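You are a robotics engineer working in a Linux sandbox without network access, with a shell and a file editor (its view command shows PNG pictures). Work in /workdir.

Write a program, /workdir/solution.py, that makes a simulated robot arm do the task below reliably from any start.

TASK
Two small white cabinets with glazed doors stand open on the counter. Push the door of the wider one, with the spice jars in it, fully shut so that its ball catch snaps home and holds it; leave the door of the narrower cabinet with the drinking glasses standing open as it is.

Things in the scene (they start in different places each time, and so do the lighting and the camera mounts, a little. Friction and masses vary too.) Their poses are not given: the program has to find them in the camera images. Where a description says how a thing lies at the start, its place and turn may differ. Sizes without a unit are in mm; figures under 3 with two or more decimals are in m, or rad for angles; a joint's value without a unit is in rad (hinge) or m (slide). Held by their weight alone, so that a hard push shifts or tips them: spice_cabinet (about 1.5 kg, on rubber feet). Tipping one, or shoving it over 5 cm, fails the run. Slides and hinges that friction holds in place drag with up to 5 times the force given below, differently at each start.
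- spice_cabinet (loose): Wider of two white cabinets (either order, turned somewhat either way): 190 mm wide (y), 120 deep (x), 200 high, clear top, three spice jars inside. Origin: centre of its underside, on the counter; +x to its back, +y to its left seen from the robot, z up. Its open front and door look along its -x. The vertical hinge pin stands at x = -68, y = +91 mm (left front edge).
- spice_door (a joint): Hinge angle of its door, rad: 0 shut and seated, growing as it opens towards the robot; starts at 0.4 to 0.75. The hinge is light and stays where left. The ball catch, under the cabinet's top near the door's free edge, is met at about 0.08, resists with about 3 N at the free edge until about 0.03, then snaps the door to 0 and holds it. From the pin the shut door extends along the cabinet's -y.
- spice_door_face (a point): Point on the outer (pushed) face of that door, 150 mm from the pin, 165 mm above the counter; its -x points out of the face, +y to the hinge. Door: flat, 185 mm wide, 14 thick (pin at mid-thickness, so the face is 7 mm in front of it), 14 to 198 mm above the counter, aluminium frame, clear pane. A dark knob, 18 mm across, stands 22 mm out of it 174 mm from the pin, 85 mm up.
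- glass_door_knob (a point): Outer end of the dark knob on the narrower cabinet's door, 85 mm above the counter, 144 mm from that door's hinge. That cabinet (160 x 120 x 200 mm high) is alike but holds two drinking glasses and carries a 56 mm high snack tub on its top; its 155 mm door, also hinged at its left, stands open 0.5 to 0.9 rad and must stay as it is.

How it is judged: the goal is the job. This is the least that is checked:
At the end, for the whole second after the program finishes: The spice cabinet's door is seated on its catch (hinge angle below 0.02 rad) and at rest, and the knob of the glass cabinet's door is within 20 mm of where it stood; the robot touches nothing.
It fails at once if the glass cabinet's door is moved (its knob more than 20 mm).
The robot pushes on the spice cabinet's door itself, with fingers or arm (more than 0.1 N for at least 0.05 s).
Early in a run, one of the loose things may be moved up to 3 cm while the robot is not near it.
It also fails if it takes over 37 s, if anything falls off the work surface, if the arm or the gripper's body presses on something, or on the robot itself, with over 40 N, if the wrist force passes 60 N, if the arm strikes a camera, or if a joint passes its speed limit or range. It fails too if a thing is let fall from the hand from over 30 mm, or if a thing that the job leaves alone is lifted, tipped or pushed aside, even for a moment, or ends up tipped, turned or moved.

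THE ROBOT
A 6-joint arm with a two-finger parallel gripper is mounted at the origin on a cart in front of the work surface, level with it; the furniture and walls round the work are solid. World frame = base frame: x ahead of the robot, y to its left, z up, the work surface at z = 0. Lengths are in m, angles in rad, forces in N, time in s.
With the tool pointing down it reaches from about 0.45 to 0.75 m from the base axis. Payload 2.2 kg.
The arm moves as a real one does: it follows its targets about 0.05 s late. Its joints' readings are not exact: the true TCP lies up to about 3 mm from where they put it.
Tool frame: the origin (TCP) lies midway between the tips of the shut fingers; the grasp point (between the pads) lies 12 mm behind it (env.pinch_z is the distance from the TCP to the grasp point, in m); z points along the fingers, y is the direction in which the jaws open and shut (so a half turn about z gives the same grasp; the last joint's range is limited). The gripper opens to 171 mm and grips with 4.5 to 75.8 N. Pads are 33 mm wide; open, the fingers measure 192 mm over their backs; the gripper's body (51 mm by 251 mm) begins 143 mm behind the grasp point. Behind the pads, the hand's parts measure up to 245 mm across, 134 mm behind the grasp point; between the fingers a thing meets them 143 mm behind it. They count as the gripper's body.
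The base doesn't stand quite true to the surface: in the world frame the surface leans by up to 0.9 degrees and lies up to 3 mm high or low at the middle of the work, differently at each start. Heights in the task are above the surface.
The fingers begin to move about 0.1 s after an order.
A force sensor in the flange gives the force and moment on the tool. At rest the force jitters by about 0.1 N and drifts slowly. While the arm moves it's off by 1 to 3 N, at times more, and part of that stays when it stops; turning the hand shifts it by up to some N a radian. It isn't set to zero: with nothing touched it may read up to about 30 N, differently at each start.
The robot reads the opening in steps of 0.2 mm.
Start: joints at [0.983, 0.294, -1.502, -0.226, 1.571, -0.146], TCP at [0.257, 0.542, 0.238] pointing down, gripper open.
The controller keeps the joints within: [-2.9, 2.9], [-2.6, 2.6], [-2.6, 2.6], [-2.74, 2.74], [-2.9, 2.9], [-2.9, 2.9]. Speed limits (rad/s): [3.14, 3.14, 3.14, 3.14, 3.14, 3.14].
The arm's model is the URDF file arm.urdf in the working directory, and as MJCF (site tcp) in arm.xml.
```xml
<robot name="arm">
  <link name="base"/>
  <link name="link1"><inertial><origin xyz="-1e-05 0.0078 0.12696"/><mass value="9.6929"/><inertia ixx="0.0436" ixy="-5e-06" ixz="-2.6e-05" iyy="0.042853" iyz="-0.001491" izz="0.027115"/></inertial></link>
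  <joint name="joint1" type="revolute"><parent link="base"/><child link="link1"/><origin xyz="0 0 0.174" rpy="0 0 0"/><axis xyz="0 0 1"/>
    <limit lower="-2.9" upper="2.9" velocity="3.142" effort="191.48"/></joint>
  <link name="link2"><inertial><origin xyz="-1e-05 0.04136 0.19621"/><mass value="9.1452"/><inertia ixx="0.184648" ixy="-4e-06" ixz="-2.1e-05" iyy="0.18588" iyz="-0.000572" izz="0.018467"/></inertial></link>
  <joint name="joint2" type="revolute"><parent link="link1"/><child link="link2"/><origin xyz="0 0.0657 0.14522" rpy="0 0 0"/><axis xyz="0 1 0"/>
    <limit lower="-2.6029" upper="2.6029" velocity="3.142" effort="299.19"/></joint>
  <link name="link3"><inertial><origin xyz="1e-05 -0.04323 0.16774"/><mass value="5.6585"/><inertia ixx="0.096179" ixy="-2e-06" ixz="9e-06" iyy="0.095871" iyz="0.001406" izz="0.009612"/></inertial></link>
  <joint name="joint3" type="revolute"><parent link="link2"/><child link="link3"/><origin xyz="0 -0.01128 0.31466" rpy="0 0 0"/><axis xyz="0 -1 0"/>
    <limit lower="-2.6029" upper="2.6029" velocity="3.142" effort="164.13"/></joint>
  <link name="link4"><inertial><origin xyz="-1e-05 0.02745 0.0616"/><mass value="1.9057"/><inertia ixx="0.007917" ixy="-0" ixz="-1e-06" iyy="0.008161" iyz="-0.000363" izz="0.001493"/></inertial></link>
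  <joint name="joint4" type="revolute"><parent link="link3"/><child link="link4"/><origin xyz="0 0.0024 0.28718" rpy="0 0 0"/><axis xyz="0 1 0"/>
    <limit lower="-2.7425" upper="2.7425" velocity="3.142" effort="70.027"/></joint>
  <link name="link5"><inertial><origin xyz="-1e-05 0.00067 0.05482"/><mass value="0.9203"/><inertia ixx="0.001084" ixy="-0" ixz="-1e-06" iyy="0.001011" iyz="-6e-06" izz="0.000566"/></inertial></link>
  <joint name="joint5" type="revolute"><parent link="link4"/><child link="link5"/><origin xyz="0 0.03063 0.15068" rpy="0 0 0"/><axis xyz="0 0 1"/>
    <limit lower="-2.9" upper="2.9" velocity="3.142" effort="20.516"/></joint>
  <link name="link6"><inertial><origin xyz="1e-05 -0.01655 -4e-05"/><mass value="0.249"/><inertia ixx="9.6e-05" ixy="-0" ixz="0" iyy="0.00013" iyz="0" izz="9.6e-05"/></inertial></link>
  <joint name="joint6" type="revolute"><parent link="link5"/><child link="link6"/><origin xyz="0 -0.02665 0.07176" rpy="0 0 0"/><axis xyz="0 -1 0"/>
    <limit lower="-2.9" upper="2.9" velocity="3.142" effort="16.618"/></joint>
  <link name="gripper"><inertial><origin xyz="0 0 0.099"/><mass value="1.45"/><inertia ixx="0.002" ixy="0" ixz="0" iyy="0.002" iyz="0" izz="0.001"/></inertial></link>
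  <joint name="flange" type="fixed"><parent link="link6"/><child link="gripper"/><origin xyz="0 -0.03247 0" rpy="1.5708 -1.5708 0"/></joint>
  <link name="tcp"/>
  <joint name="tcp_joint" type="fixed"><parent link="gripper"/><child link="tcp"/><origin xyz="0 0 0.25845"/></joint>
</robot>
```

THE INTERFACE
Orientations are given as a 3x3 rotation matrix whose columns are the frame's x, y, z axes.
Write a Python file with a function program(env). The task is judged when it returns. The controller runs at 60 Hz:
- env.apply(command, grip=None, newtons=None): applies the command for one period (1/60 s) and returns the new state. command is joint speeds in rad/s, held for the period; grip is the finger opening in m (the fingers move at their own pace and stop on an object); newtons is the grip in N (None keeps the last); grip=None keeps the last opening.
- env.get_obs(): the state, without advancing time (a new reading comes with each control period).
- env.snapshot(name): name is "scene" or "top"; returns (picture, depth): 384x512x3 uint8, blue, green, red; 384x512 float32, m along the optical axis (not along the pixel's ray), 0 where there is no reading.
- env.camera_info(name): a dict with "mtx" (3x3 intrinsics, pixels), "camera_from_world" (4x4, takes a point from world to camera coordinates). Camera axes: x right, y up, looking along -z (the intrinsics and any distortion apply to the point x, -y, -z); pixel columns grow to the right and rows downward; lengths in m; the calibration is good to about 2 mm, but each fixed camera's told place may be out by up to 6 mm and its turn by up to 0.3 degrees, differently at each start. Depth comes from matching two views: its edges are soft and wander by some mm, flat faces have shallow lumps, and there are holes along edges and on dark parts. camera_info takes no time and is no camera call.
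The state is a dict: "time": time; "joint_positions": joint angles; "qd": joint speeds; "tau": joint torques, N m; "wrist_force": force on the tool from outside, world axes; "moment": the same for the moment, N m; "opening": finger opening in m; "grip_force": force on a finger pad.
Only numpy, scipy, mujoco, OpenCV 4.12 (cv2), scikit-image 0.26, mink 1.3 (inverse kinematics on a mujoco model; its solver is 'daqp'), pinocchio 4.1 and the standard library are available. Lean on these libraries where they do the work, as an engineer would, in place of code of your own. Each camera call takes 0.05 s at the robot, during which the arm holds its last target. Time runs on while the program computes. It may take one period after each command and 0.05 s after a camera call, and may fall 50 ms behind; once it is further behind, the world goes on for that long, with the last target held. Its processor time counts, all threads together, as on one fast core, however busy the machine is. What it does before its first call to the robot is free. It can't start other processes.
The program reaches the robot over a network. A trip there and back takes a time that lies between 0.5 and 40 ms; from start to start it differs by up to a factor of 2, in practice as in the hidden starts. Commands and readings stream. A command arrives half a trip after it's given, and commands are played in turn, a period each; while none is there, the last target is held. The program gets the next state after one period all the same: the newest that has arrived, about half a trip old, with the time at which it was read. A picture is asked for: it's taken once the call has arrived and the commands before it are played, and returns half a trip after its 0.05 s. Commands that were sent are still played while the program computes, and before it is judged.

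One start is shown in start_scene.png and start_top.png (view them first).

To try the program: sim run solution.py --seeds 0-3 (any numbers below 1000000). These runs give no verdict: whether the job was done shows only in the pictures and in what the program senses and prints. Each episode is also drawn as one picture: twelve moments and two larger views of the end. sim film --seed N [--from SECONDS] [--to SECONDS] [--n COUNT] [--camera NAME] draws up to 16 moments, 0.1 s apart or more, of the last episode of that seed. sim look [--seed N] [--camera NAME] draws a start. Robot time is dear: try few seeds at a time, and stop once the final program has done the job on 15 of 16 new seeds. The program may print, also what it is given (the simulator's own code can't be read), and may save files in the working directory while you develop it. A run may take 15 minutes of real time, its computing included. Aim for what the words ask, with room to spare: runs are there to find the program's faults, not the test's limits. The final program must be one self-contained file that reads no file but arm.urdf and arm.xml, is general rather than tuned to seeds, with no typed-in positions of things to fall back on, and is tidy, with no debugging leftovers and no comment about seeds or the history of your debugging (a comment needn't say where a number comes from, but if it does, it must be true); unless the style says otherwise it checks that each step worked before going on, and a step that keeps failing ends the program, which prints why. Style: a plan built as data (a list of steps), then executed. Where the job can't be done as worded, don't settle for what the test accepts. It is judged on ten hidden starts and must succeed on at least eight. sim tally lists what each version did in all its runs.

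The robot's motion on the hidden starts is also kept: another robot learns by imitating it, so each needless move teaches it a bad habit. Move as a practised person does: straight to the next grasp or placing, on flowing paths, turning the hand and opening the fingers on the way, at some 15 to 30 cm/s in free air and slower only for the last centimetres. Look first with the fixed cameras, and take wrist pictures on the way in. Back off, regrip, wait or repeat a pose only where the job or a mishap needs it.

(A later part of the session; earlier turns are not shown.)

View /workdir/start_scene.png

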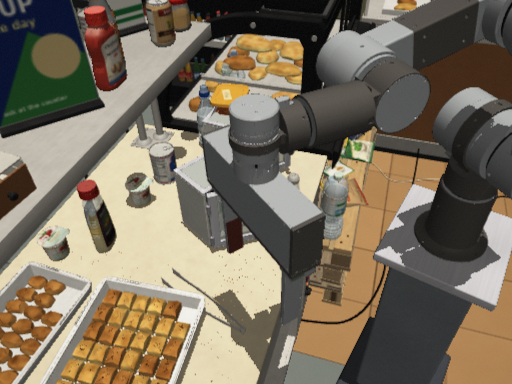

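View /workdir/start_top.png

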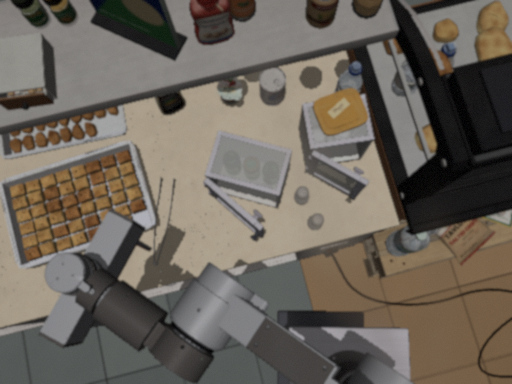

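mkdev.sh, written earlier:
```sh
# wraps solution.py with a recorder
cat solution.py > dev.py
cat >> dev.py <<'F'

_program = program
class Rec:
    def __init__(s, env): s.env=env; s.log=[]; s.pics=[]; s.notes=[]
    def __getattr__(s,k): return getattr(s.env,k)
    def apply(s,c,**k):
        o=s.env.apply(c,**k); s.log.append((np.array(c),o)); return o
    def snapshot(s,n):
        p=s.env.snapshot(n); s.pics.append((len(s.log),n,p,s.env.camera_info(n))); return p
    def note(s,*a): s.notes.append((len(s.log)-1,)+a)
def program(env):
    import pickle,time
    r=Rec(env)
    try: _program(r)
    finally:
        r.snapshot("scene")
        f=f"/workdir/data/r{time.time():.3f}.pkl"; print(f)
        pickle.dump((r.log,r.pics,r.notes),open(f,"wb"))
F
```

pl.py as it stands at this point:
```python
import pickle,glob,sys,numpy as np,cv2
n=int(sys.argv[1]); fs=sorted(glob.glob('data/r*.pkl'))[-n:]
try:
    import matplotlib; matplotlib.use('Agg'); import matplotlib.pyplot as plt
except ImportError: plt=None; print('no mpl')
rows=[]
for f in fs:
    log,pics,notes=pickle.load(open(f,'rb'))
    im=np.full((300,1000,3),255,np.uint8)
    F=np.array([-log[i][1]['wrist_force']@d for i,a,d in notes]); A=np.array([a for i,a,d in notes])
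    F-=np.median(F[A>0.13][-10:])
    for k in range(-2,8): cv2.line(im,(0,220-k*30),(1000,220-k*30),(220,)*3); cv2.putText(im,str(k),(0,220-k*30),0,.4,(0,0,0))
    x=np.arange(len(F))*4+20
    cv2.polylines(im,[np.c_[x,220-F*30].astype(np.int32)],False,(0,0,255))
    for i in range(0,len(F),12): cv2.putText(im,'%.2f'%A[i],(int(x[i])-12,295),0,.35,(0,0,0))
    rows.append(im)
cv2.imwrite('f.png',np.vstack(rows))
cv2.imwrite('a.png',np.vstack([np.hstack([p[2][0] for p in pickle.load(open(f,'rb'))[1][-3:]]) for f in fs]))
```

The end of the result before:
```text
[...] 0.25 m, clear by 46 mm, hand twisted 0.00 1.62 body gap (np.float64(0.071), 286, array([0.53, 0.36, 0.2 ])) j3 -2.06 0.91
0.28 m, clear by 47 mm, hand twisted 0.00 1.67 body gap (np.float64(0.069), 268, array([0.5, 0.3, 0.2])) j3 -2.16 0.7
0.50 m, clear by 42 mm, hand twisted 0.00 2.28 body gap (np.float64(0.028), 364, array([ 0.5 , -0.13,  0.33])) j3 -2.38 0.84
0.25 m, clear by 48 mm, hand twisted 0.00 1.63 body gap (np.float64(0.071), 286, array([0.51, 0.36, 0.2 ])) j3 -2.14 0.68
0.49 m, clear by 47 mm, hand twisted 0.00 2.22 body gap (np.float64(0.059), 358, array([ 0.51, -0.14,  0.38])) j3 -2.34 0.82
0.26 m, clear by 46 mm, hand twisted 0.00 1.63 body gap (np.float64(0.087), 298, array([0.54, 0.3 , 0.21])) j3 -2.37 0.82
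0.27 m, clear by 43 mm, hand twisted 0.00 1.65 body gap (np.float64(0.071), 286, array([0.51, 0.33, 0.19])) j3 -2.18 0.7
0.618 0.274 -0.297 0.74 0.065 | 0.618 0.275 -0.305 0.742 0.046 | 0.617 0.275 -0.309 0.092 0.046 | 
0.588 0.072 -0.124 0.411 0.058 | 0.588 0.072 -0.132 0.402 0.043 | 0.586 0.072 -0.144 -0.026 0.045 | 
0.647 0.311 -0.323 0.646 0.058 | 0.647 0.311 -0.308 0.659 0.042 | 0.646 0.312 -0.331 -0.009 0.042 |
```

```bash
cd /workdir; sh mkdev.sh; sim run dev.py --seeds 0-3 | grep -v drawn; cat > pl.py <<'E'
import pickle,glob,sys,numpy as np,cv2
n=int(sys.argv[1]); fs=sorted(glob.glob('data/r*.pkl'))[-n:]
rows=[];ims=[]
for f in fs:
    log,pics,notes=pickle.load(open(f,'rb'))
    im=np.full((200,1100,3),255,np.uint8)
    k0=pics[1][0]; F=-np.array([o['wrist_force'][0] for c,o in log[k0:]]); F-=np.median(F)
    for k in range(-2,9): cv2.line(im,(0,160-k*18),(1100,160-k*18),(220,)*3); cv2.putText(im,str(k),(0,160-k*18),0,.35,(0,0,0))
    cv2.polylines(im,[np.c_[np.arange(len(F))*4+20,160-F*18].astype(np.int32)],False,(0,0,255)); cv2.putText(im,f[-11:-4],(30,15),0,.4,(0,0,0))
    rows.append(im)
    tops=[p[2][0] for p in pics if p[1]=='top']
    c=lambda a:cv2.resize(a[60:260,130:400],None,fx=2,fy=2,interpolation=cv2.INTER_CUBIC)
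    ims.append(np.hstack([c(tops[-1]),c(cv2.convertScaleAbs(cv2.absdiff(tops[0],tops[-1]),alpha=3))]))
cv2.imwrite('f.png',np.vstack(rows))
if len(ims)%2: ims.append(ims[0]*0)
cv2.imwrite('a.png',np.vstack([np.hstack(ims[i:i+2]) for i in range(0,len(ims),2)]))
E
python pl.py 4
```

View /workdir/f.png

View /workdir/a.png

```text
seed 0: ran (7.02 s, 0.17 s of it while the program computed)
  peaks (forces smoothed over 0.04 s; joint_speed as a share of its limit): {'wrist_N': 5.4, 'joint_speed': 0.27}
  printed:
    find the cabinet: cabinet at (0.618, 0.274), turned -0.30, door 0.740
    reach for the door: 0.24 m, clear by 43 mm, hand twisted 0.00
    see whether it has moved: cabinet at (0.616, 0.274), turned -0.31, door 0.735
    push the door shut: most force 4.8 N, seat felt
    withdraw: hand clear of the door
    confirm it is shut: cabinet at (0.614, 0.276), turned -0.32, door -0.023
    the spice cabinet's door is shut
    /workdir/data/r1799220609.104.pkl
seed 1: ran (7.13 s, 0.17 s of it while the program computed)
  peaks (forces smoothed over 0.04 s; joint_speed as a share of its limit): {'wrist_N': 5.29, 'joint_speed': 0.34}
  printed:
    find the cabinet: cabinet at (0.588, 0.072), turned -0.12, door 0.411
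    reach for the door: 0.50 m, clear by 45 mm, hand twisted -0.25
    see whether it has moved: cabinet at (0.588, 0.072), turned -0.12, door 0.390
    push the door shut: most force 5.1 N, seat felt
    withdraw: hand clear of the door
    confirm it is shut: cabinet at (0.586, 0.071), turned -0.14, door -0.026
    the spice cabinet's door is shut
    /workdir/data/r1799220608.592.pkl
seed 2: ran (6.66 s, 0.16 s of it while the program computed)
  peaks (forces smoothed over 0.04 s; joint_speed as a share of its limit): {'wrist_N': 4.97, 'joint_speed': 0.29}
  printed:
    find the cabinet: cabinet at (0.647, 0.311), turned -0.32, door 0.646
    reach for the door: 0.25 m, clear by 46 mm, hand twisted 0.00
    see whether it has moved: cabinet at (0.647, 0.311), turned -0.32, door 0.652
    push the door shut: most force 5.7 N, seat felt
    withdraw: hand clear of the door
    confirm it is shut: cabinet at (0.644, 0.312), turned -0.35, door -0.030
    the spice cabinet's door is shut
    /workdir/data/r1799220609.941.pkl
seed 3: ran (7.09 s, 0.16 s of it while the program computed)
  peaks (forces smoothed over 0.04 s; joint_speed as a share of its limit): {'wrist_N': 5.04, 'joint_speed': 0.32}
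  printed:
    find the cabinet: cabinet at (0.575, 0.157), turned 0.32, door 0.452
    reach for the door: 0.49 m, clear by 49 mm, hand twisted 0.00
    see whether it has moved: cabinet at (0.575, 0.157), turned 0.31, door 0.442
    push the door shut: most force 4.3 N, seat felt
    withdraw: hand clear of the door
    confirm it is shut: cabinet at (0.574, 0.156), turned 0.31, door -0.023
    the spice cabinet's door is shut
    /workdir/data/r1799220608.896.pkl
4 run
```

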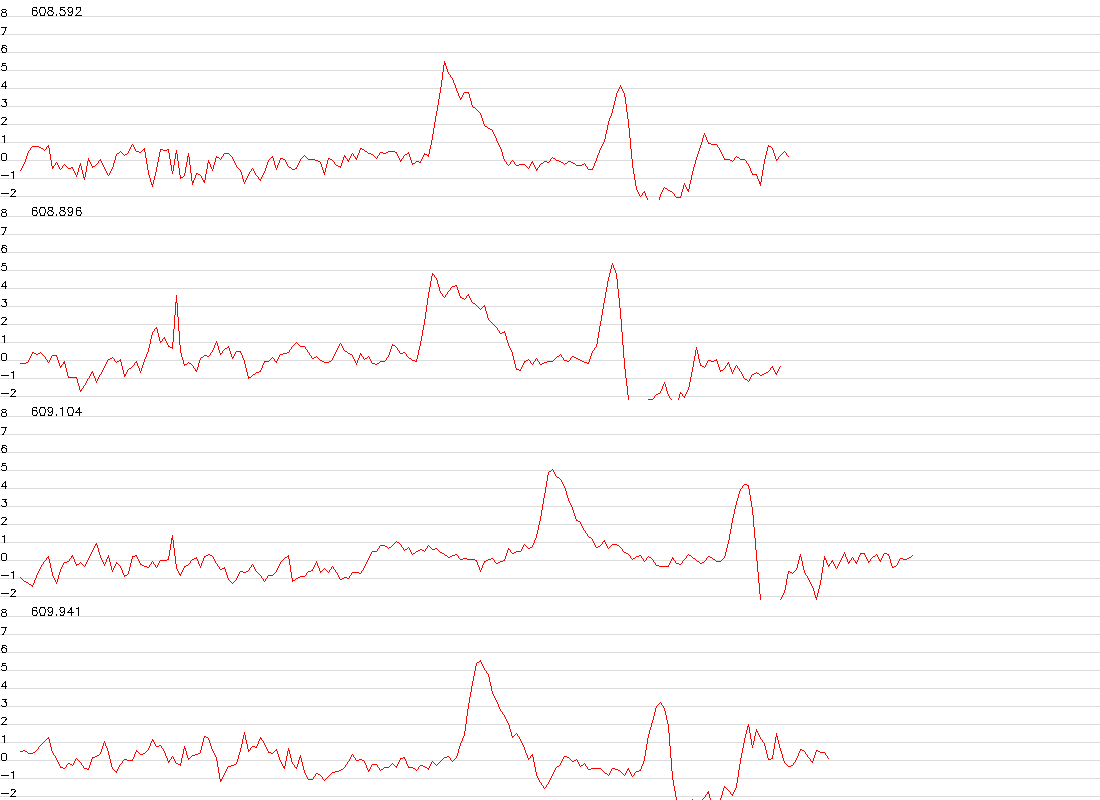

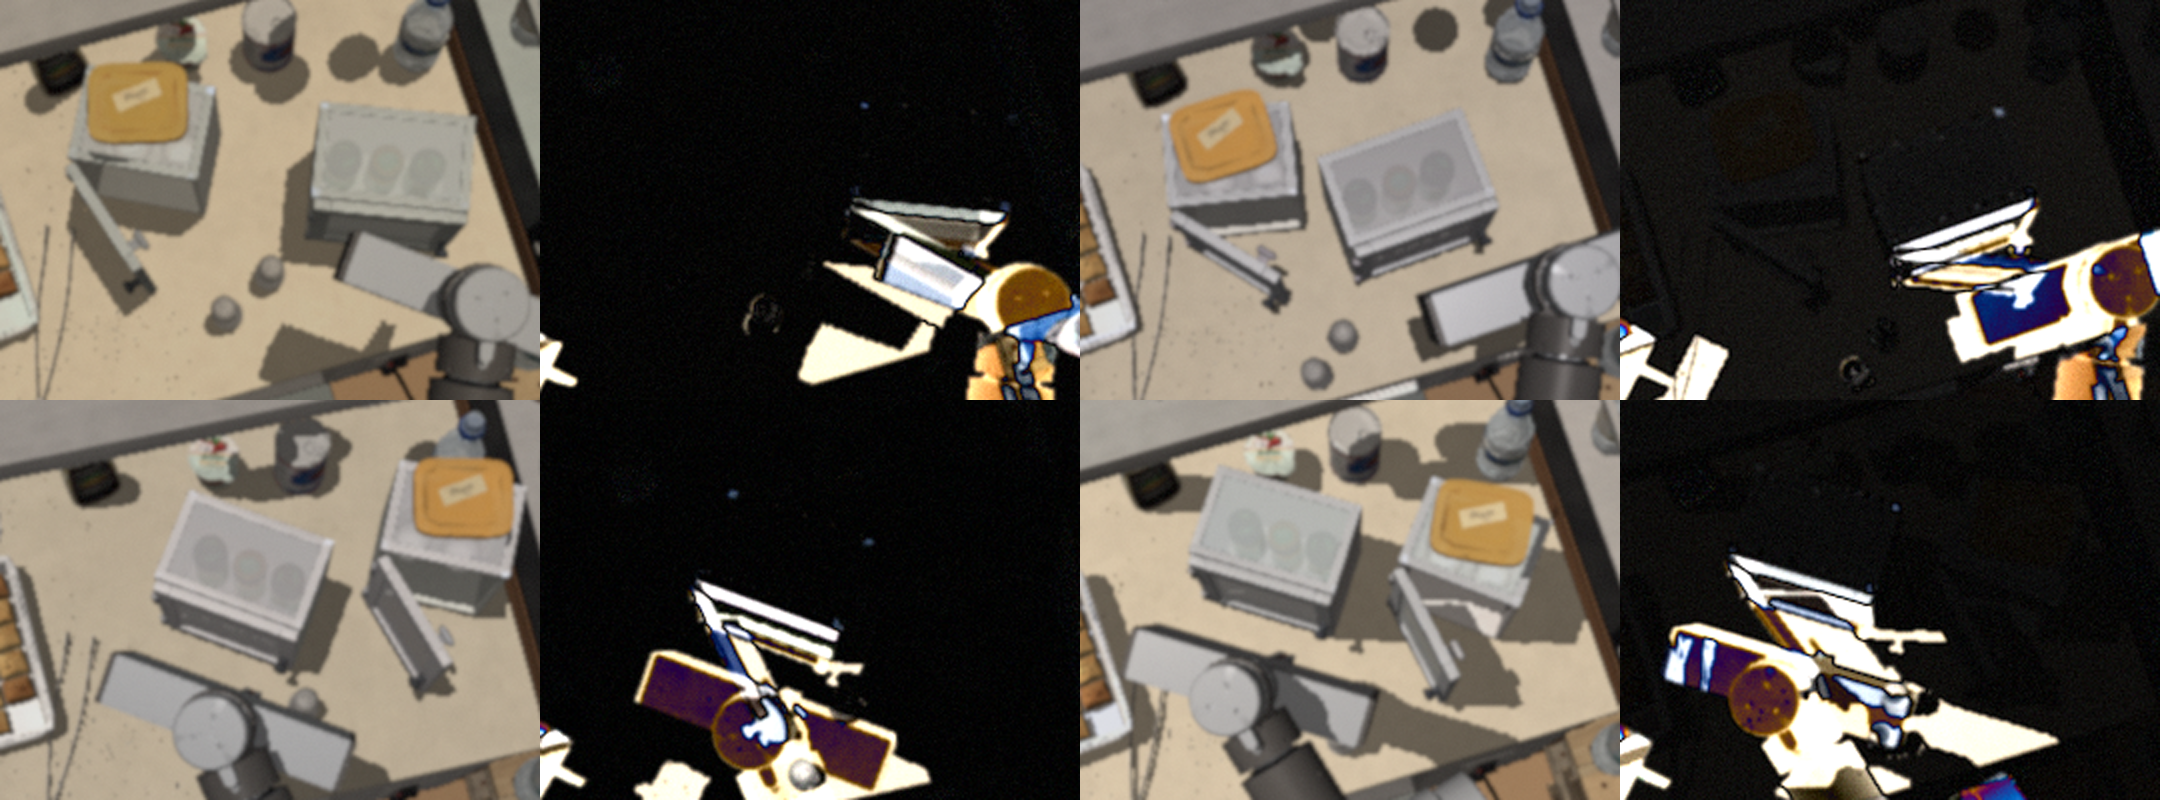

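```bash
cd /workdir; cat solution.py; cp dev.py fault.py; cat >> fault.py <<'E'

# fault injection: first estimate 3 cm off, first push abandoned at the catch
_look=Job.look; _push=Job.push
def look1(self):
    r=_look(self); self.cabinet.x+=0.024; self.cabinet.y-=0.018; return r
def push1(self):
    global BLOCKED_FORCE
    BLOCKED_FORCE=9.0 if hasattr(self,'n') else 2.0; self.n=1
    return _push(self)
PLAN[0]=Step(PLAN[0].name,look1); PLAN[3]=Step(PLAN[3].name,push1)
E
sim run fault.py --seeds 4-5
```

```text
"""Push the spice cabinet's door shut with the closed fingertips.

The top camera gives the cabinet's pose and door angle. The fingertips follow the
door's arc, and the wrist force tells when the ball catch has taken the door.
"""
from collections import Counter
from dataclasses import dataclass
from typing import Callable, Optional

import cv2
import mink
import mujoco
import numpy as np
from scipy import ndimage
from scipy.optimize import least_squares
from scipy.spatial import cKDTree
from scipy.spatial.transform import Rotation, Slerp
from scipy.special import expit

DT = 1 / 60
UP = np.array([0.0, 0.0, 1.0])

# The spice cabinet, in its own frame.
CABINET_HALF = np.array([0.060, 0.095])
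CABINET_HEIGHT = 0.200
HINGE = np.array([-0.068, 0.091])
DOOR_WIDTH = 0.185
DOOR_HALF_THICKNESS = 0.007

# The hand, in the tool frame: shut fingertips, outer edges of the fingers, underside of the body.
TIPS_HALF = np.array([0.0165, 0.0105])
FINGER_POINTS = np.array([[x, side * y, z] for x in (-0.0165, 0.0165) for side in (-1, 1)
                          for y, z in zip(np.linspace(0.0105, 0.037, 5), np.linspace(0, -0.146, 5))])
BODY_POINTS = np.array([[x, y, -0.15] for x in (-0.0255, 0.0255) for y in np.linspace(-0.1255, 0.1255, 11)])

# Searching the depth picture.
WORK_AREA = np.array([[0.25, -0.45], [0.90, 0.60]])
CELL = 0.005
MIN_MATCH = 0.5

# Pushing far from the pin and just above the knob keeps the tipping moment small.
PUSH_RADIUS = 0.160
PUSH_HEIGHT = 0.135
# The hand leans back so that the tips touch first, less so near the base where the elbow folds up.
TILT_BY_REACH = ([0.40, 0.58], np.radians([0, 16]))
# Turns of the hand from square to the cabinet, tried in order, to keep its wide body clear.
TWISTS = (0.0, -0.25, -0.5, -0.75)
STANDOFF = np.array([0.045, 0.050])  # in front of and above the pushed point
RETREAT = np.array([0.070, 0.040])  # likewise
CLEARANCE = 0.035
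MIN_CLEARANCE = 0.005

# Feeling the catch. The angles leave room for the camera's error either way.
CREEP_ANGLE = 0.19
LAST_ANGLE = -0.10
CATCH_FORCE = 2.0
SEAT_FORCE = 1.3
BLOCKED_FORCE = 9.0
CATCH_TRAVEL = 0.019  # the seat lies about 13 mm beyond the first touch of the catch
COLLISION_FORCE = 20.0

# A door that the catch has not taken rests at 0.08 rad or more.
SHUT_IF_FELT = 0.06
SHUT_BY_SIGHT = 0.035

TRAVEL_SPEED = 0.28
SWING_SPEED = 0.13
LATCH_SPEED = 0.025
SEAT_SPEED = 0.010
ACCELERATION = 0.7
BRAKING = 0.5
MAX_JOINT_SPEED = 2.0
GRIP_NEWTONS = 15
CLOSING_TIME = 1.3  # for the fingers to shut from wide open


class StepFailed(Exception):
    pass


def turn(angle):
    c, s = np.cos(angle), np.sin(angle)
    return np.array([[c, -s], [s, c]])


def braking_speed(remaining, end_speed=0.0):
    """Highest speed from which the hand slows to end_speed within the remaining distance."""
    speed = np.sqrt(end_speed ** 2 + 2 * BRAKING * max(remaining, 0)) - BRAKING * DT / 2
    return max(speed, end_speed, 0.005)


def distances_along(positions):
    return np.r_[0, np.cumsum(np.linalg.norm(np.diff(positions, axis=0), axis=1))]


def box_distance(points, half):
    """Signed distance from points to a box centred on the origin."""
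    excess = np.abs(points) - half
    return np.linalg.norm(np.maximum(excess, 0), axis=-1) + np.minimum(excess.max(axis=-1), 0)


# ---------------------------------------------------------------- seeing

@dataclass
class Cabinet:
    """Pose of the spice cabinet on the counter and the angle of its door."""
    x: float
    y: float
    yaw: float
    door: float

    @property
    def centre(self):
        return np.array([self.x, self.y])

    @property
    def pin(self):
        return self.centre + turn(self.yaw) @ HINGE

    def inward(self, angle):
        """Direction in which the door is pushed when it stands at angle."""
        return np.array([np.cos(self.yaw - angle), np.sin(self.yaw - angle), 0.0])

    def outline_distance(self, xy):
        """Signed distance to the cabinet and its door as seen from above."""
        body = (xy - self.centre) @ turn(self.yaw)
        door = (xy - self.pin) @ turn(self.yaw - self.door) + [0, DOOR_WIDTH / 2]
        return np.minimum(box_distance(body, CABINET_HALF),
                          box_distance(door, [DOOR_HALF_THICKNESS, DOOR_WIDTH / 2]))


class View:
    """One depth picture from the top camera, as points in the world."""

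    def __init__(self, depth, info, skeleton, counter=None):
        mtx, pose = info["mtx"], np.linalg.inv(info["camera_from_world"])
        rows, cols = np.nonzero(depth)
        rays = np.c_[(cols - mtx[0, 2]) / mtx[0, 0], (mtx[1, 2] - rows) / mtx[1, 1], -np.ones(len(rows))]
        eye = pose[:3, 3]
        points = eye + (rays * depth[rows, cols, None]) @ pose[:3, :3].T

        # Leave out the arm, together with the stray readings along its edges.
        high = np.flatnonzero(points[:, 2] > CABINET_HEIGHT + 0.025)[::3]
        on_arm = high[np.isfinite(cKDTree(skeleton).query(points[high], distance_upper_bound=0.14)[0])]
        mask = np.zeros(depth.shape, np.uint8)
        mask[rows[on_arm], cols[on_arm]] = 1
        self.points = points[cv2.dilate(mask, np.ones((13, 13), np.uint8))[rows, cols] == 0]
        self.counter = self.fit_counter() if counter is None else counter
        self.height = self.points[:, 2] - self.counter_z(self.points[:, :2])

        # A ray that gets down to the level of the cabinet's top either stops there (solid)
        # or passes on. Rays stopped higher up, by the tub or the shelf, say nothing.
        reach = (self.height < CABINET_HEIGHT + 0.02) & (self.height > -0.05)
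        height, eye_height = self.height[reach], eye[2] - self.counter_z(eye[:2])
        share = (eye_height - CABINET_HEIGHT) / (eye_height - height)
        self.xy = eye[:2] + (self.points[reach, :2] - eye[:2]) * share[:, None]
        self.solid = height > CABINET_HEIGHT - 0.015

    def counter_z(self, xy):
        return xy @ self.counter[:2] + self.counter[2]

    def fit_counter(self):
        points = self.points[::7]
        points = points[np.all((points[:, :2] > WORK_AREA[0]) & (points[:, :2] < WORK_AREA[1]), 1)]
        basis = np.c_[points[:, :2], np.ones(len(points))]
        plane = np.zeros(3)
        for tolerance in (0.03, 0.012, 0.006):
            flat = np.abs(basis @ plane - points[:, 2]) < tolerance
            plane = np.linalg.lstsq(basis[flat], points[flat, 2], rcond=None)[0]
        return plane

    def match_top(self, area, yaws):
        """Best coarse pose of the wide cabinet's bare top, and its share of a perfect match."""
        half = 25
        shape = np.ceil((area[1] - area[0]) / CELL).astype(int) + 2 * half + 1
        cells = np.rint((self.xy - area[0]) / CELL).astype(int) + half
        keep = np.all((cells >= 0) & (cells < shape), 1)
        grid = np.zeros(shape, np.float32)
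        grid[tuple(cells[keep].T)] = np.where(self.solid[keep], 1, -1)
        offsets = (np.indices((2 * half + 1,) * 2).transpose(1, 2, 0) - half) * CELL
        matches = []
        for yaw in yaws:
            local = offsets @ turn(yaw)
            distance = box_distance(local, CABINET_HALF)
            doorway = local[..., 0] < -CABINET_HALF[0]
            template = np.select([distance < 0, doorway, distance < 0.015], [1, 0, -1]).astype(np.float32)
            _, score, _, (col, row) = cv2.minMaxLoc(cv2.matchTemplate(grid, template, cv2.TM_CCORR))
            x, y = area[0] + CELL * np.array([row, col])
            matches.append((Cabinet(x, y, yaw, 0.0), score / np.abs(template).sum()))
        return max(matches, key=lambda match: match[1])

    def match_door(self, cabinet):
        """Coarse door angle: the direction from the pin in which the door's top edge lies."""
        local = (self.xy - cabinet.pin) @ turn(cabinet.yaw)
        radius = np.hypot(*local.T)
        ring = (radius > 0.05) & (radius < DOOR_WIDTH) & (local[:, 0] < 0.005) & (local[:, 1] < 0)
        bearing = np.arctan2(-local[ring, 0], -local[ring, 1])
        angles = np.arange(0, 0.95, 0.02)
        on_door = np.abs(bearing - angles[:, None]) * radius[ring] < DOOR_HALF_THICKNESS
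        return angles[np.argmax(on_door @ np.where(self.solid[ring], 1.0, -0.5))]

    def refine(self, cabinet):
        """Fit pose and door angle to the edges; the fifth unknown is how far soft edges shrink."""
        near = np.flatnonzero(np.abs(self.xy - cabinet.centre).max(1) < 0.27)
        near = near[np.abs(cabinet.outline_distance(self.xy[near])) < 0.012]
        xy, solid = self.xy[near], self.solid[near]

        def misfit(p):
            return expit(-(Cabinet(*p[:4]).outline_distance(xy) + p[4]) / 0.002) - solid

        fit = least_squares(misfit, [cabinet.x, cabinet.y, cabinet.yaw, cabinet.door, 0.002],
                            x_scale=[1, 1, 10, 10, 1], ftol=1e-3, max_nfev=12)
        return Cabinet(*fit.x[:4])

    def find_cabinet(self, last_seen=None):
        if last_seen is None:
            area, yaws = WORK_AREA, np.linspace(-0.8, 0.8, 21)
        else:
            area = last_seen.centre + np.array([[-0.05], [0.05]])
            yaws = last_seen.yaw + np.linspace(-0.24, 0.24, 9)
        cabinet, score = self.match_top(area, yaws)
        if score < MIN_MATCH:
            raise StepFailed(f"the spice cabinet is not in view (match {score:.2f})")
        cabinet.door = self.match_door(cabinet)
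        return self.refine(cabinet)


class FreeSpace:
    """Distance to the nearest thing seen, taking everything as solid down to the counter."""
    VOXEL = 0.01
    CORNER = np.array([0.15, -0.30, 0.08])
    SHAPE = (60, 100, 34)

    def __init__(self, points):
        cells = np.rint((points - self.CORNER) / self.VOXEL).astype(int)
        cells = cells[np.all((cells[:, :2] >= 0) & (cells[:, :2] < self.SHAPE[:2]), 1)]
        tops = np.full(self.SHAPE[:2], -1)
        np.maximum.at(tops, (cells[:, 0], cells[:, 1]), cells[:, 2])
        self.field = ndimage.distance_transform_edt(np.arange(self.SHAPE[2]) > tops[..., None], self.VOXEL)

    def gap(self, positions, rotations, hand):
        """Least distance from things to the hand's points (one set, or one for each pose)."""
        points = hand @ rotations.as_matrix().transpose(0, 2, 1) + positions[:, None]
        cells = (points.reshape(-1, 3) - self.CORNER) / self.VOXEL
        return ndimage.map_coordinates(self.field, cells.T, order=1, mode="nearest").min()


# ---------------------------------------------------------------- moving

class Path:
    """Tool poses along a line, looked up by the distance travelled."""

    def __init__(self, positions, rotations):
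        self.positions, self.rotations = positions, rotations
        self.distances = distances_along(positions)
        self.length = self.distances[-1]
        self.slerp = Slerp(self.distances, rotations)

    @classmethod
    def curve(cls, controls, first, last):
        """Cubic Bezier curve, along which the hand turns from first to last."""
        u = np.linspace(0, 1, 120)[:, None]
        positions = np.c_[(1 - u) ** 3, 3 * u * (1 - u) ** 2, 3 * u * u * (1 - u), u ** 3] @ np.array(controls)
        travelled = distances_along(positions)
        return cls(positions, Slerp([0, travelled[-1]], Rotation.concatenate([first, last]))(travelled))

    def at(self, distance):
        distance = np.clip(distance, 0, self.length)
        return np.array([np.interp(distance, self.distances, axis) for axis in self.positions.T]), self.slerp(distance)

    def clearance(self, space, opening, closing_distance):
        """Least gap round the hand along the path, as the fingers shut over closing_distance."""
        spreads = opening / 2 * np.clip(1 - self.distances / closing_distance, 0, 1)
        fingers = FINGER_POINTS + spreads[:, None, None] * np.sign(FINGER_POINTS) * [0, 1, 0]
        return min(space.gap(self.positions, self.rotations, points) for points in (fingers, BODY_POINTS))


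class Arm:
    """Streams tool poses to the robot as joint speeds."""

    def __init__(self, env):
        model = mujoco.MjModel.from_xml_path("arm.xml")
        self.env = env
        self.target = mink.Configuration(model)
        self.task = mink.FrameTask("tcp", "site", position_cost=1.0, orientation_cost=0.3)
        speeds = {model.joint(i).name: MAX_JOINT_SPEED for i in range(model.njnt)}
        self.limits = [mink.ConfigurationLimit(model), mink.VelocityLimit(model, speeds)]
        self.state = env.get_obs()
        self.target.update(self.state["joint_positions"])
        self.force_offset = np.array(self.state["wrist_force"])

    def pose(self):
        """The commanded pose of the tool."""
        pose = self.target.get_transform_frame_to_world("tcp", "site")
        return pose.translation(), Rotation.from_matrix(pose.rotation().as_matrix())

    def skeleton(self):
        """Points along the arm from its first joint to the tool's tip."""
        joints = np.vstack([self.target.data.xpos[1:], self.pose()[0]])
        return np.linspace(joints[:-1], joints[1:], 6).reshape(-1, 3)

    def step(self, position, rotation):
        self.task.set_target(mink.SE3.from_rotation_and_translation(mink.SO3.from_matrix(rotation.as_matrix()), position))
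        speeds = mink.solve_ik(self.target, [self.task], DT, "daqp", damping=1e-6, limits=self.limits)
        self.target.integrate_inplace(speeds, DT)
        self.state = self.env.apply(speeds, grip=0.0, newtons=GRIP_NEWTONS)
        if np.linalg.norm(self.pose()[0] - position) > 0.01:
            raise StepFailed("the arm cannot follow the path")
        if np.linalg.norm(self.state["wrist_force"] - self.force_offset) > COLLISION_FORCE:
            raise StepFailed("the hand has run into something")

    def follow(self, path, pace):
        """Go along path from rest at the speed pace(distance), until that is zero or the path ends."""
        distance = speed = 0.0
        while distance < path.length and (wanted := pace(distance)) > 0:
            speed = min(speed + ACCELERATION * DT, wanted)
            distance += speed * DT
            self.step(*path.at(distance))

    def travel(self, path, speed=TRAVEL_SPEED):
        self.follow(path, lambda distance: min(speed, braking_speed(path.length - distance)))


class Latch:
    """Reads the pushing force: it jumps at the catch, fades as the door snaps, and rises at the seat."""
    SETTLING = 8  # periods for which the braking still shows in the force

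    def __init__(self):
        self.free = []
        self.met_at = None
        self.zero = self.peak = 0.0
        self.trough = np.inf
        self.seated = False

    def pace(self, distance, force):
        """Speed at which to go on pushing; zero to stop."""
        if self.met_at is None:
            self.free.append(force)
            if len(self.free) <= self.SETTLING:
                return LATCH_SPEED
            self.zero = np.median(self.free[self.SETTLING // 2:][-20:])
            if force - self.zero < CATCH_FORCE:
                return LATCH_SPEED
            self.met_at = distance
        force -= self.zero
        self.peak = max(self.peak, force)
        if force < 0.3 * self.peak:
            self.trough = min(self.trough, force)
        self.seated = force > max(self.trough, 0) + SEAT_FORCE
        if self.seated or force > BLOCKED_FORCE or distance - self.met_at > CATCH_TRAVEL:
            return 0.0
        return LATCH_SPEED if np.isinf(self.trough) else SEAT_SPEED


# ---------------------------------------------------------------- the job

class Job:
    def __init__(self, env):
        self.env = env
        self.arm = Arm(env)
        self.view = None
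        self.space = None
        self.cabinet = None
        self.twist = 0.0
        self.felt_seat = False

    def push_poses(self, angles, twist):
        """Tool poses in which the fingertips' leading edge lies on the door's face at these angles."""
        cabinet = self.cabinet
        leads = DOOR_HALF_THICKNESS + np.abs(np.c_[np.cos(angles + twist), np.sin(angles + twist)]) @ TIPS_HALF
        xy = cabinet.pin + np.array([turn(cabinet.yaw - angle) @ [-lead, -PUSH_RADIUS]
                                     for angle, lead in zip(angles, leads)])
        tilts = np.interp(np.hypot(*xy.T), *TILT_BY_REACH)
        rotations = (Rotation.from_euler("z", cabinet.yaw) * Rotation.from_euler("y", np.pi - tilts[:, None])
                     * Rotation.from_euler("z", -twist))
        now = self.arm.pose()[1]
        rotations = min(rotations, rotations * Rotation.from_euler("z", np.pi),
                        key=lambda option: (option[0] * now.inv()).magnitude())
        return np.c_[xy, self.view.counter_z(xy) + PUSH_HEIGHT], rotations

    def choose_twist(self, wanted):
        """Twist the hand further only if its body would pass things closer than wanted."""
        angles = np.linspace(self.cabinet.door, -0.05, 12)
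        gaps = {twist: self.space.gap(*self.push_poses(angles, twist), BODY_POINTS)
                for twist in TWISTS if twist <= self.twist}
        self.twist = max(gaps, key=lambda twist: min(gaps[twist], wanted))
        if gaps[self.twist] < MIN_CLEARANCE:
            raise StepFailed("there is no room for the hand at the door")

    def look(self):
        _, depth = self.env.snapshot("top")
        counter = self.view.counter if self.view else None
        self.view = View(depth, self.env.camera_info("top"), self.arm.skeleton(), counter)
        self.cabinet = cabinet = self.view.find_cabinet(self.cabinet)
        return f"cabinet at ({cabinet.x:.3f}, {cabinet.y:.3f}), turned {cabinet.yaw:.2f}, door {cabinet.door:.3f}"

    def reach(self):
        """Take the shortest clear curve to a point before the door, shutting the fingers on the way."""
        self.space = FreeSpace(self.view.points)
        self.choose_twist(CLEARANCE)
        start, first = self.arm.pose()
        positions, rotations = self.push_poses(np.array([self.cabinet.door]), self.twist)
        back = -self.cabinet.inward(self.cabinet.door)
        goal = positions[0] + STANDOFF @ [back, UP]
        paths = [Path.curve([start, start + (goal - start) / 3 + 0.3 * lift * UP,
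                             goal + swing * back + lift * UP, goal], first, rotations[0])
                 for swing in (0.04, 0.09, 0.14) for lift in (0.04, 0.08, 0.12, 0.17)]
        speed = min(TRAVEL_SPEED, min(path.length for path in paths) / CLOSING_TIME)
        gaps = {path: path.clearance(self.space, self.arm.state["opening"], speed * CLOSING_TIME) for path in paths}
        wanted = min(CLEARANCE, max(gaps.values()) - 0.004)
        if wanted < MIN_CLEARANCE:
            raise StepFailed("there is no clear way to the door")
        path = min((path for path in paths if gaps[path] >= wanted), key=lambda path: path.length)
        self.arm.travel(path, speed)
        if self.arm.state["opening"] > 0.02:
            raise StepFailed("the fingers have not shut")
        return f"{path.length:.2f} m, clear by {gaps[path] * 1000:.0f} mm, hand twisted {self.twist:.2f}"

    def push(self):
        """Swing the door along its arc, then ease it through the catch until the seat is felt."""
        self.choose_twist(CLEARANCE / 2)
        start, first = self.arm.pose()
        angles = np.linspace(max(self.cabinet.door, CREEP_ANGLE), LAST_ANGLE, 80)
        positions, rotations = self.push_poses(angles, self.twist)
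        touch = positions[0]
        lead_in = Path.curve([start, start + (touch - start) / 3,
                              touch - 0.02 * self.cabinet.inward(angles[0]), touch], first, rotations[0])
        path = Path(np.vstack([lead_in.positions[:-1], positions]),
                    Rotation.concatenate([lead_in.rotations[:-1], rotations]))
        creep_from = np.interp(-CREEP_ANGLE, -angles, path.distances[-len(angles):])
        inward, latch = self.cabinet.inward(0), Latch()

        def pace(distance):
            if distance < creep_from:
                return min(SWING_SPEED, braking_speed(creep_from - distance, LATCH_SPEED))
            return latch.pace(distance, -self.arm.state["wrist_force"] @ inward)

        self.arm.follow(path, pace)
        self.felt_seat = latch.seated
        return f"most force {latch.peak:.1f} N, seat {'felt' if latch.seated else 'not felt'}"

    def withdraw(self):
        start, rotation = self.arm.pose()
        back = -self.cabinet.inward(0)
        goal = start + RETREAT @ [back, UP]
        self.arm.travel(Path.curve([start, start + 0.03 * back, goal - 0.015 * (back + UP), goal], rotation, rotation))
        return "hand clear of the door"

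    def confirm(self):
        seen = self.look()
        if self.cabinet.door > (SHUT_IF_FELT if self.felt_seat else SHUT_BY_SIGHT):
            raise StepFailed(f"the door still stands open by {self.cabinet.door:.2f} rad")
        return seen


@dataclass(frozen=True)
class Step:
    name: str
    action: Callable[[Job], str]
    retry_from: Optional[str] = None  # where to resume after a failure; None ends the program


PLAN = [
    Step("find the cabinet", Job.look, retry_from="find the cabinet"),
    Step("reach for the door", Job.reach),
    Step("see whether it has moved", Job.look, retry_from="see whether it has moved"),
    Step("push the door shut", Job.push),
    Step("withdraw", Job.withdraw),
    Step("confirm it is shut", Job.confirm, retry_from="push the door shut"),
]
ATTEMPTS = 3


def program(env):
    cv2.setNumThreads(1)
    job = Job(env)
    names = [step.name for step in PLAN]
    failures = Counter()
    index = 0
    while index < len(PLAN):
        step = PLAN[index]
        try:
            print(f"{step.name}: {step.action(job)}")
            index += 1
        except StepFailed as reason:
            print(f"{step.name} failed: {reason}")
            failures[step.name] += 1
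            if step.retry_from is None or failures[step.name] == ATTEMPTS:
                print("giving up")
                return
            index = names.index(step.retry_from)
    print("the spice cabinet's door is shut")
seed 4: ran (9.38 s, 0.15 s of it while the program computed)
  peaks (forces smoothed over 0.04 s; joint_speed as a share of its limit): {'wrist_N': 5.65, 'joint_speed': 0.24}
  printed:
    find the cabinet: cabinet at (0.664, 0.378), turned -0.17, door 0.603
    reach for the door: 0.27 m, clear by 19 mm, hand twisted 0.00
    see whether it has moved: cabinet at (0.664, 0.379), turned -0.16, door 0.604
    push the door shut: most force 3.0 N, seat not felt
    withdraw: hand clear of the door
    confirm it is shut failed: the door still stands open by 0.09 rad
    push the door shut: most force 5.5 N, seat felt
    withdraw: hand clear of the door
    confirm it is shut: cabinet at (0.661, 0.380), turned -0.18, door -0.015
    the spice cabinet's door is shut
    /workdir/data/r1799220640.973.pkl
seed 5: ran (9.08 s, 0.2 s of it while the program computed)
  peaks (forces smoothed over 0.04 s; joint_speed as a share of its limit): {'wrist_N': 5.63, 'joint_speed': 0.31}
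  printed:
    find the cabinet: cabinet at (0.571, 0.162), turned -0.24, door 0.767
    reach for the door: 0.34 m, clear by 21 mm, hand twisted 0.00
    see whether it has moved: cabinet at (0.571, 0.162), turned -0.24, door 0.800
    push the door shut: most force 2.0 N, seat not felt
    withdraw: hand clear of the door
    confirm it is shut failed: the door still stands open by 0.10 rad
    push the door shut: most force 5.8 N, seat felt
    withdraw: hand clear of the door
    confirm it is shut: cabinet at (0.568, 0.161), turned -0.25, door -0.022
    the spice cabinet's door is shut
    /workdir/data/r1799220640.575.pkl
seed 4 drawn, picture: /workdir/pics/film_21_4.png
seed 5 drawn, picture: /workdir/pics/film_21_5.png
2 run
```

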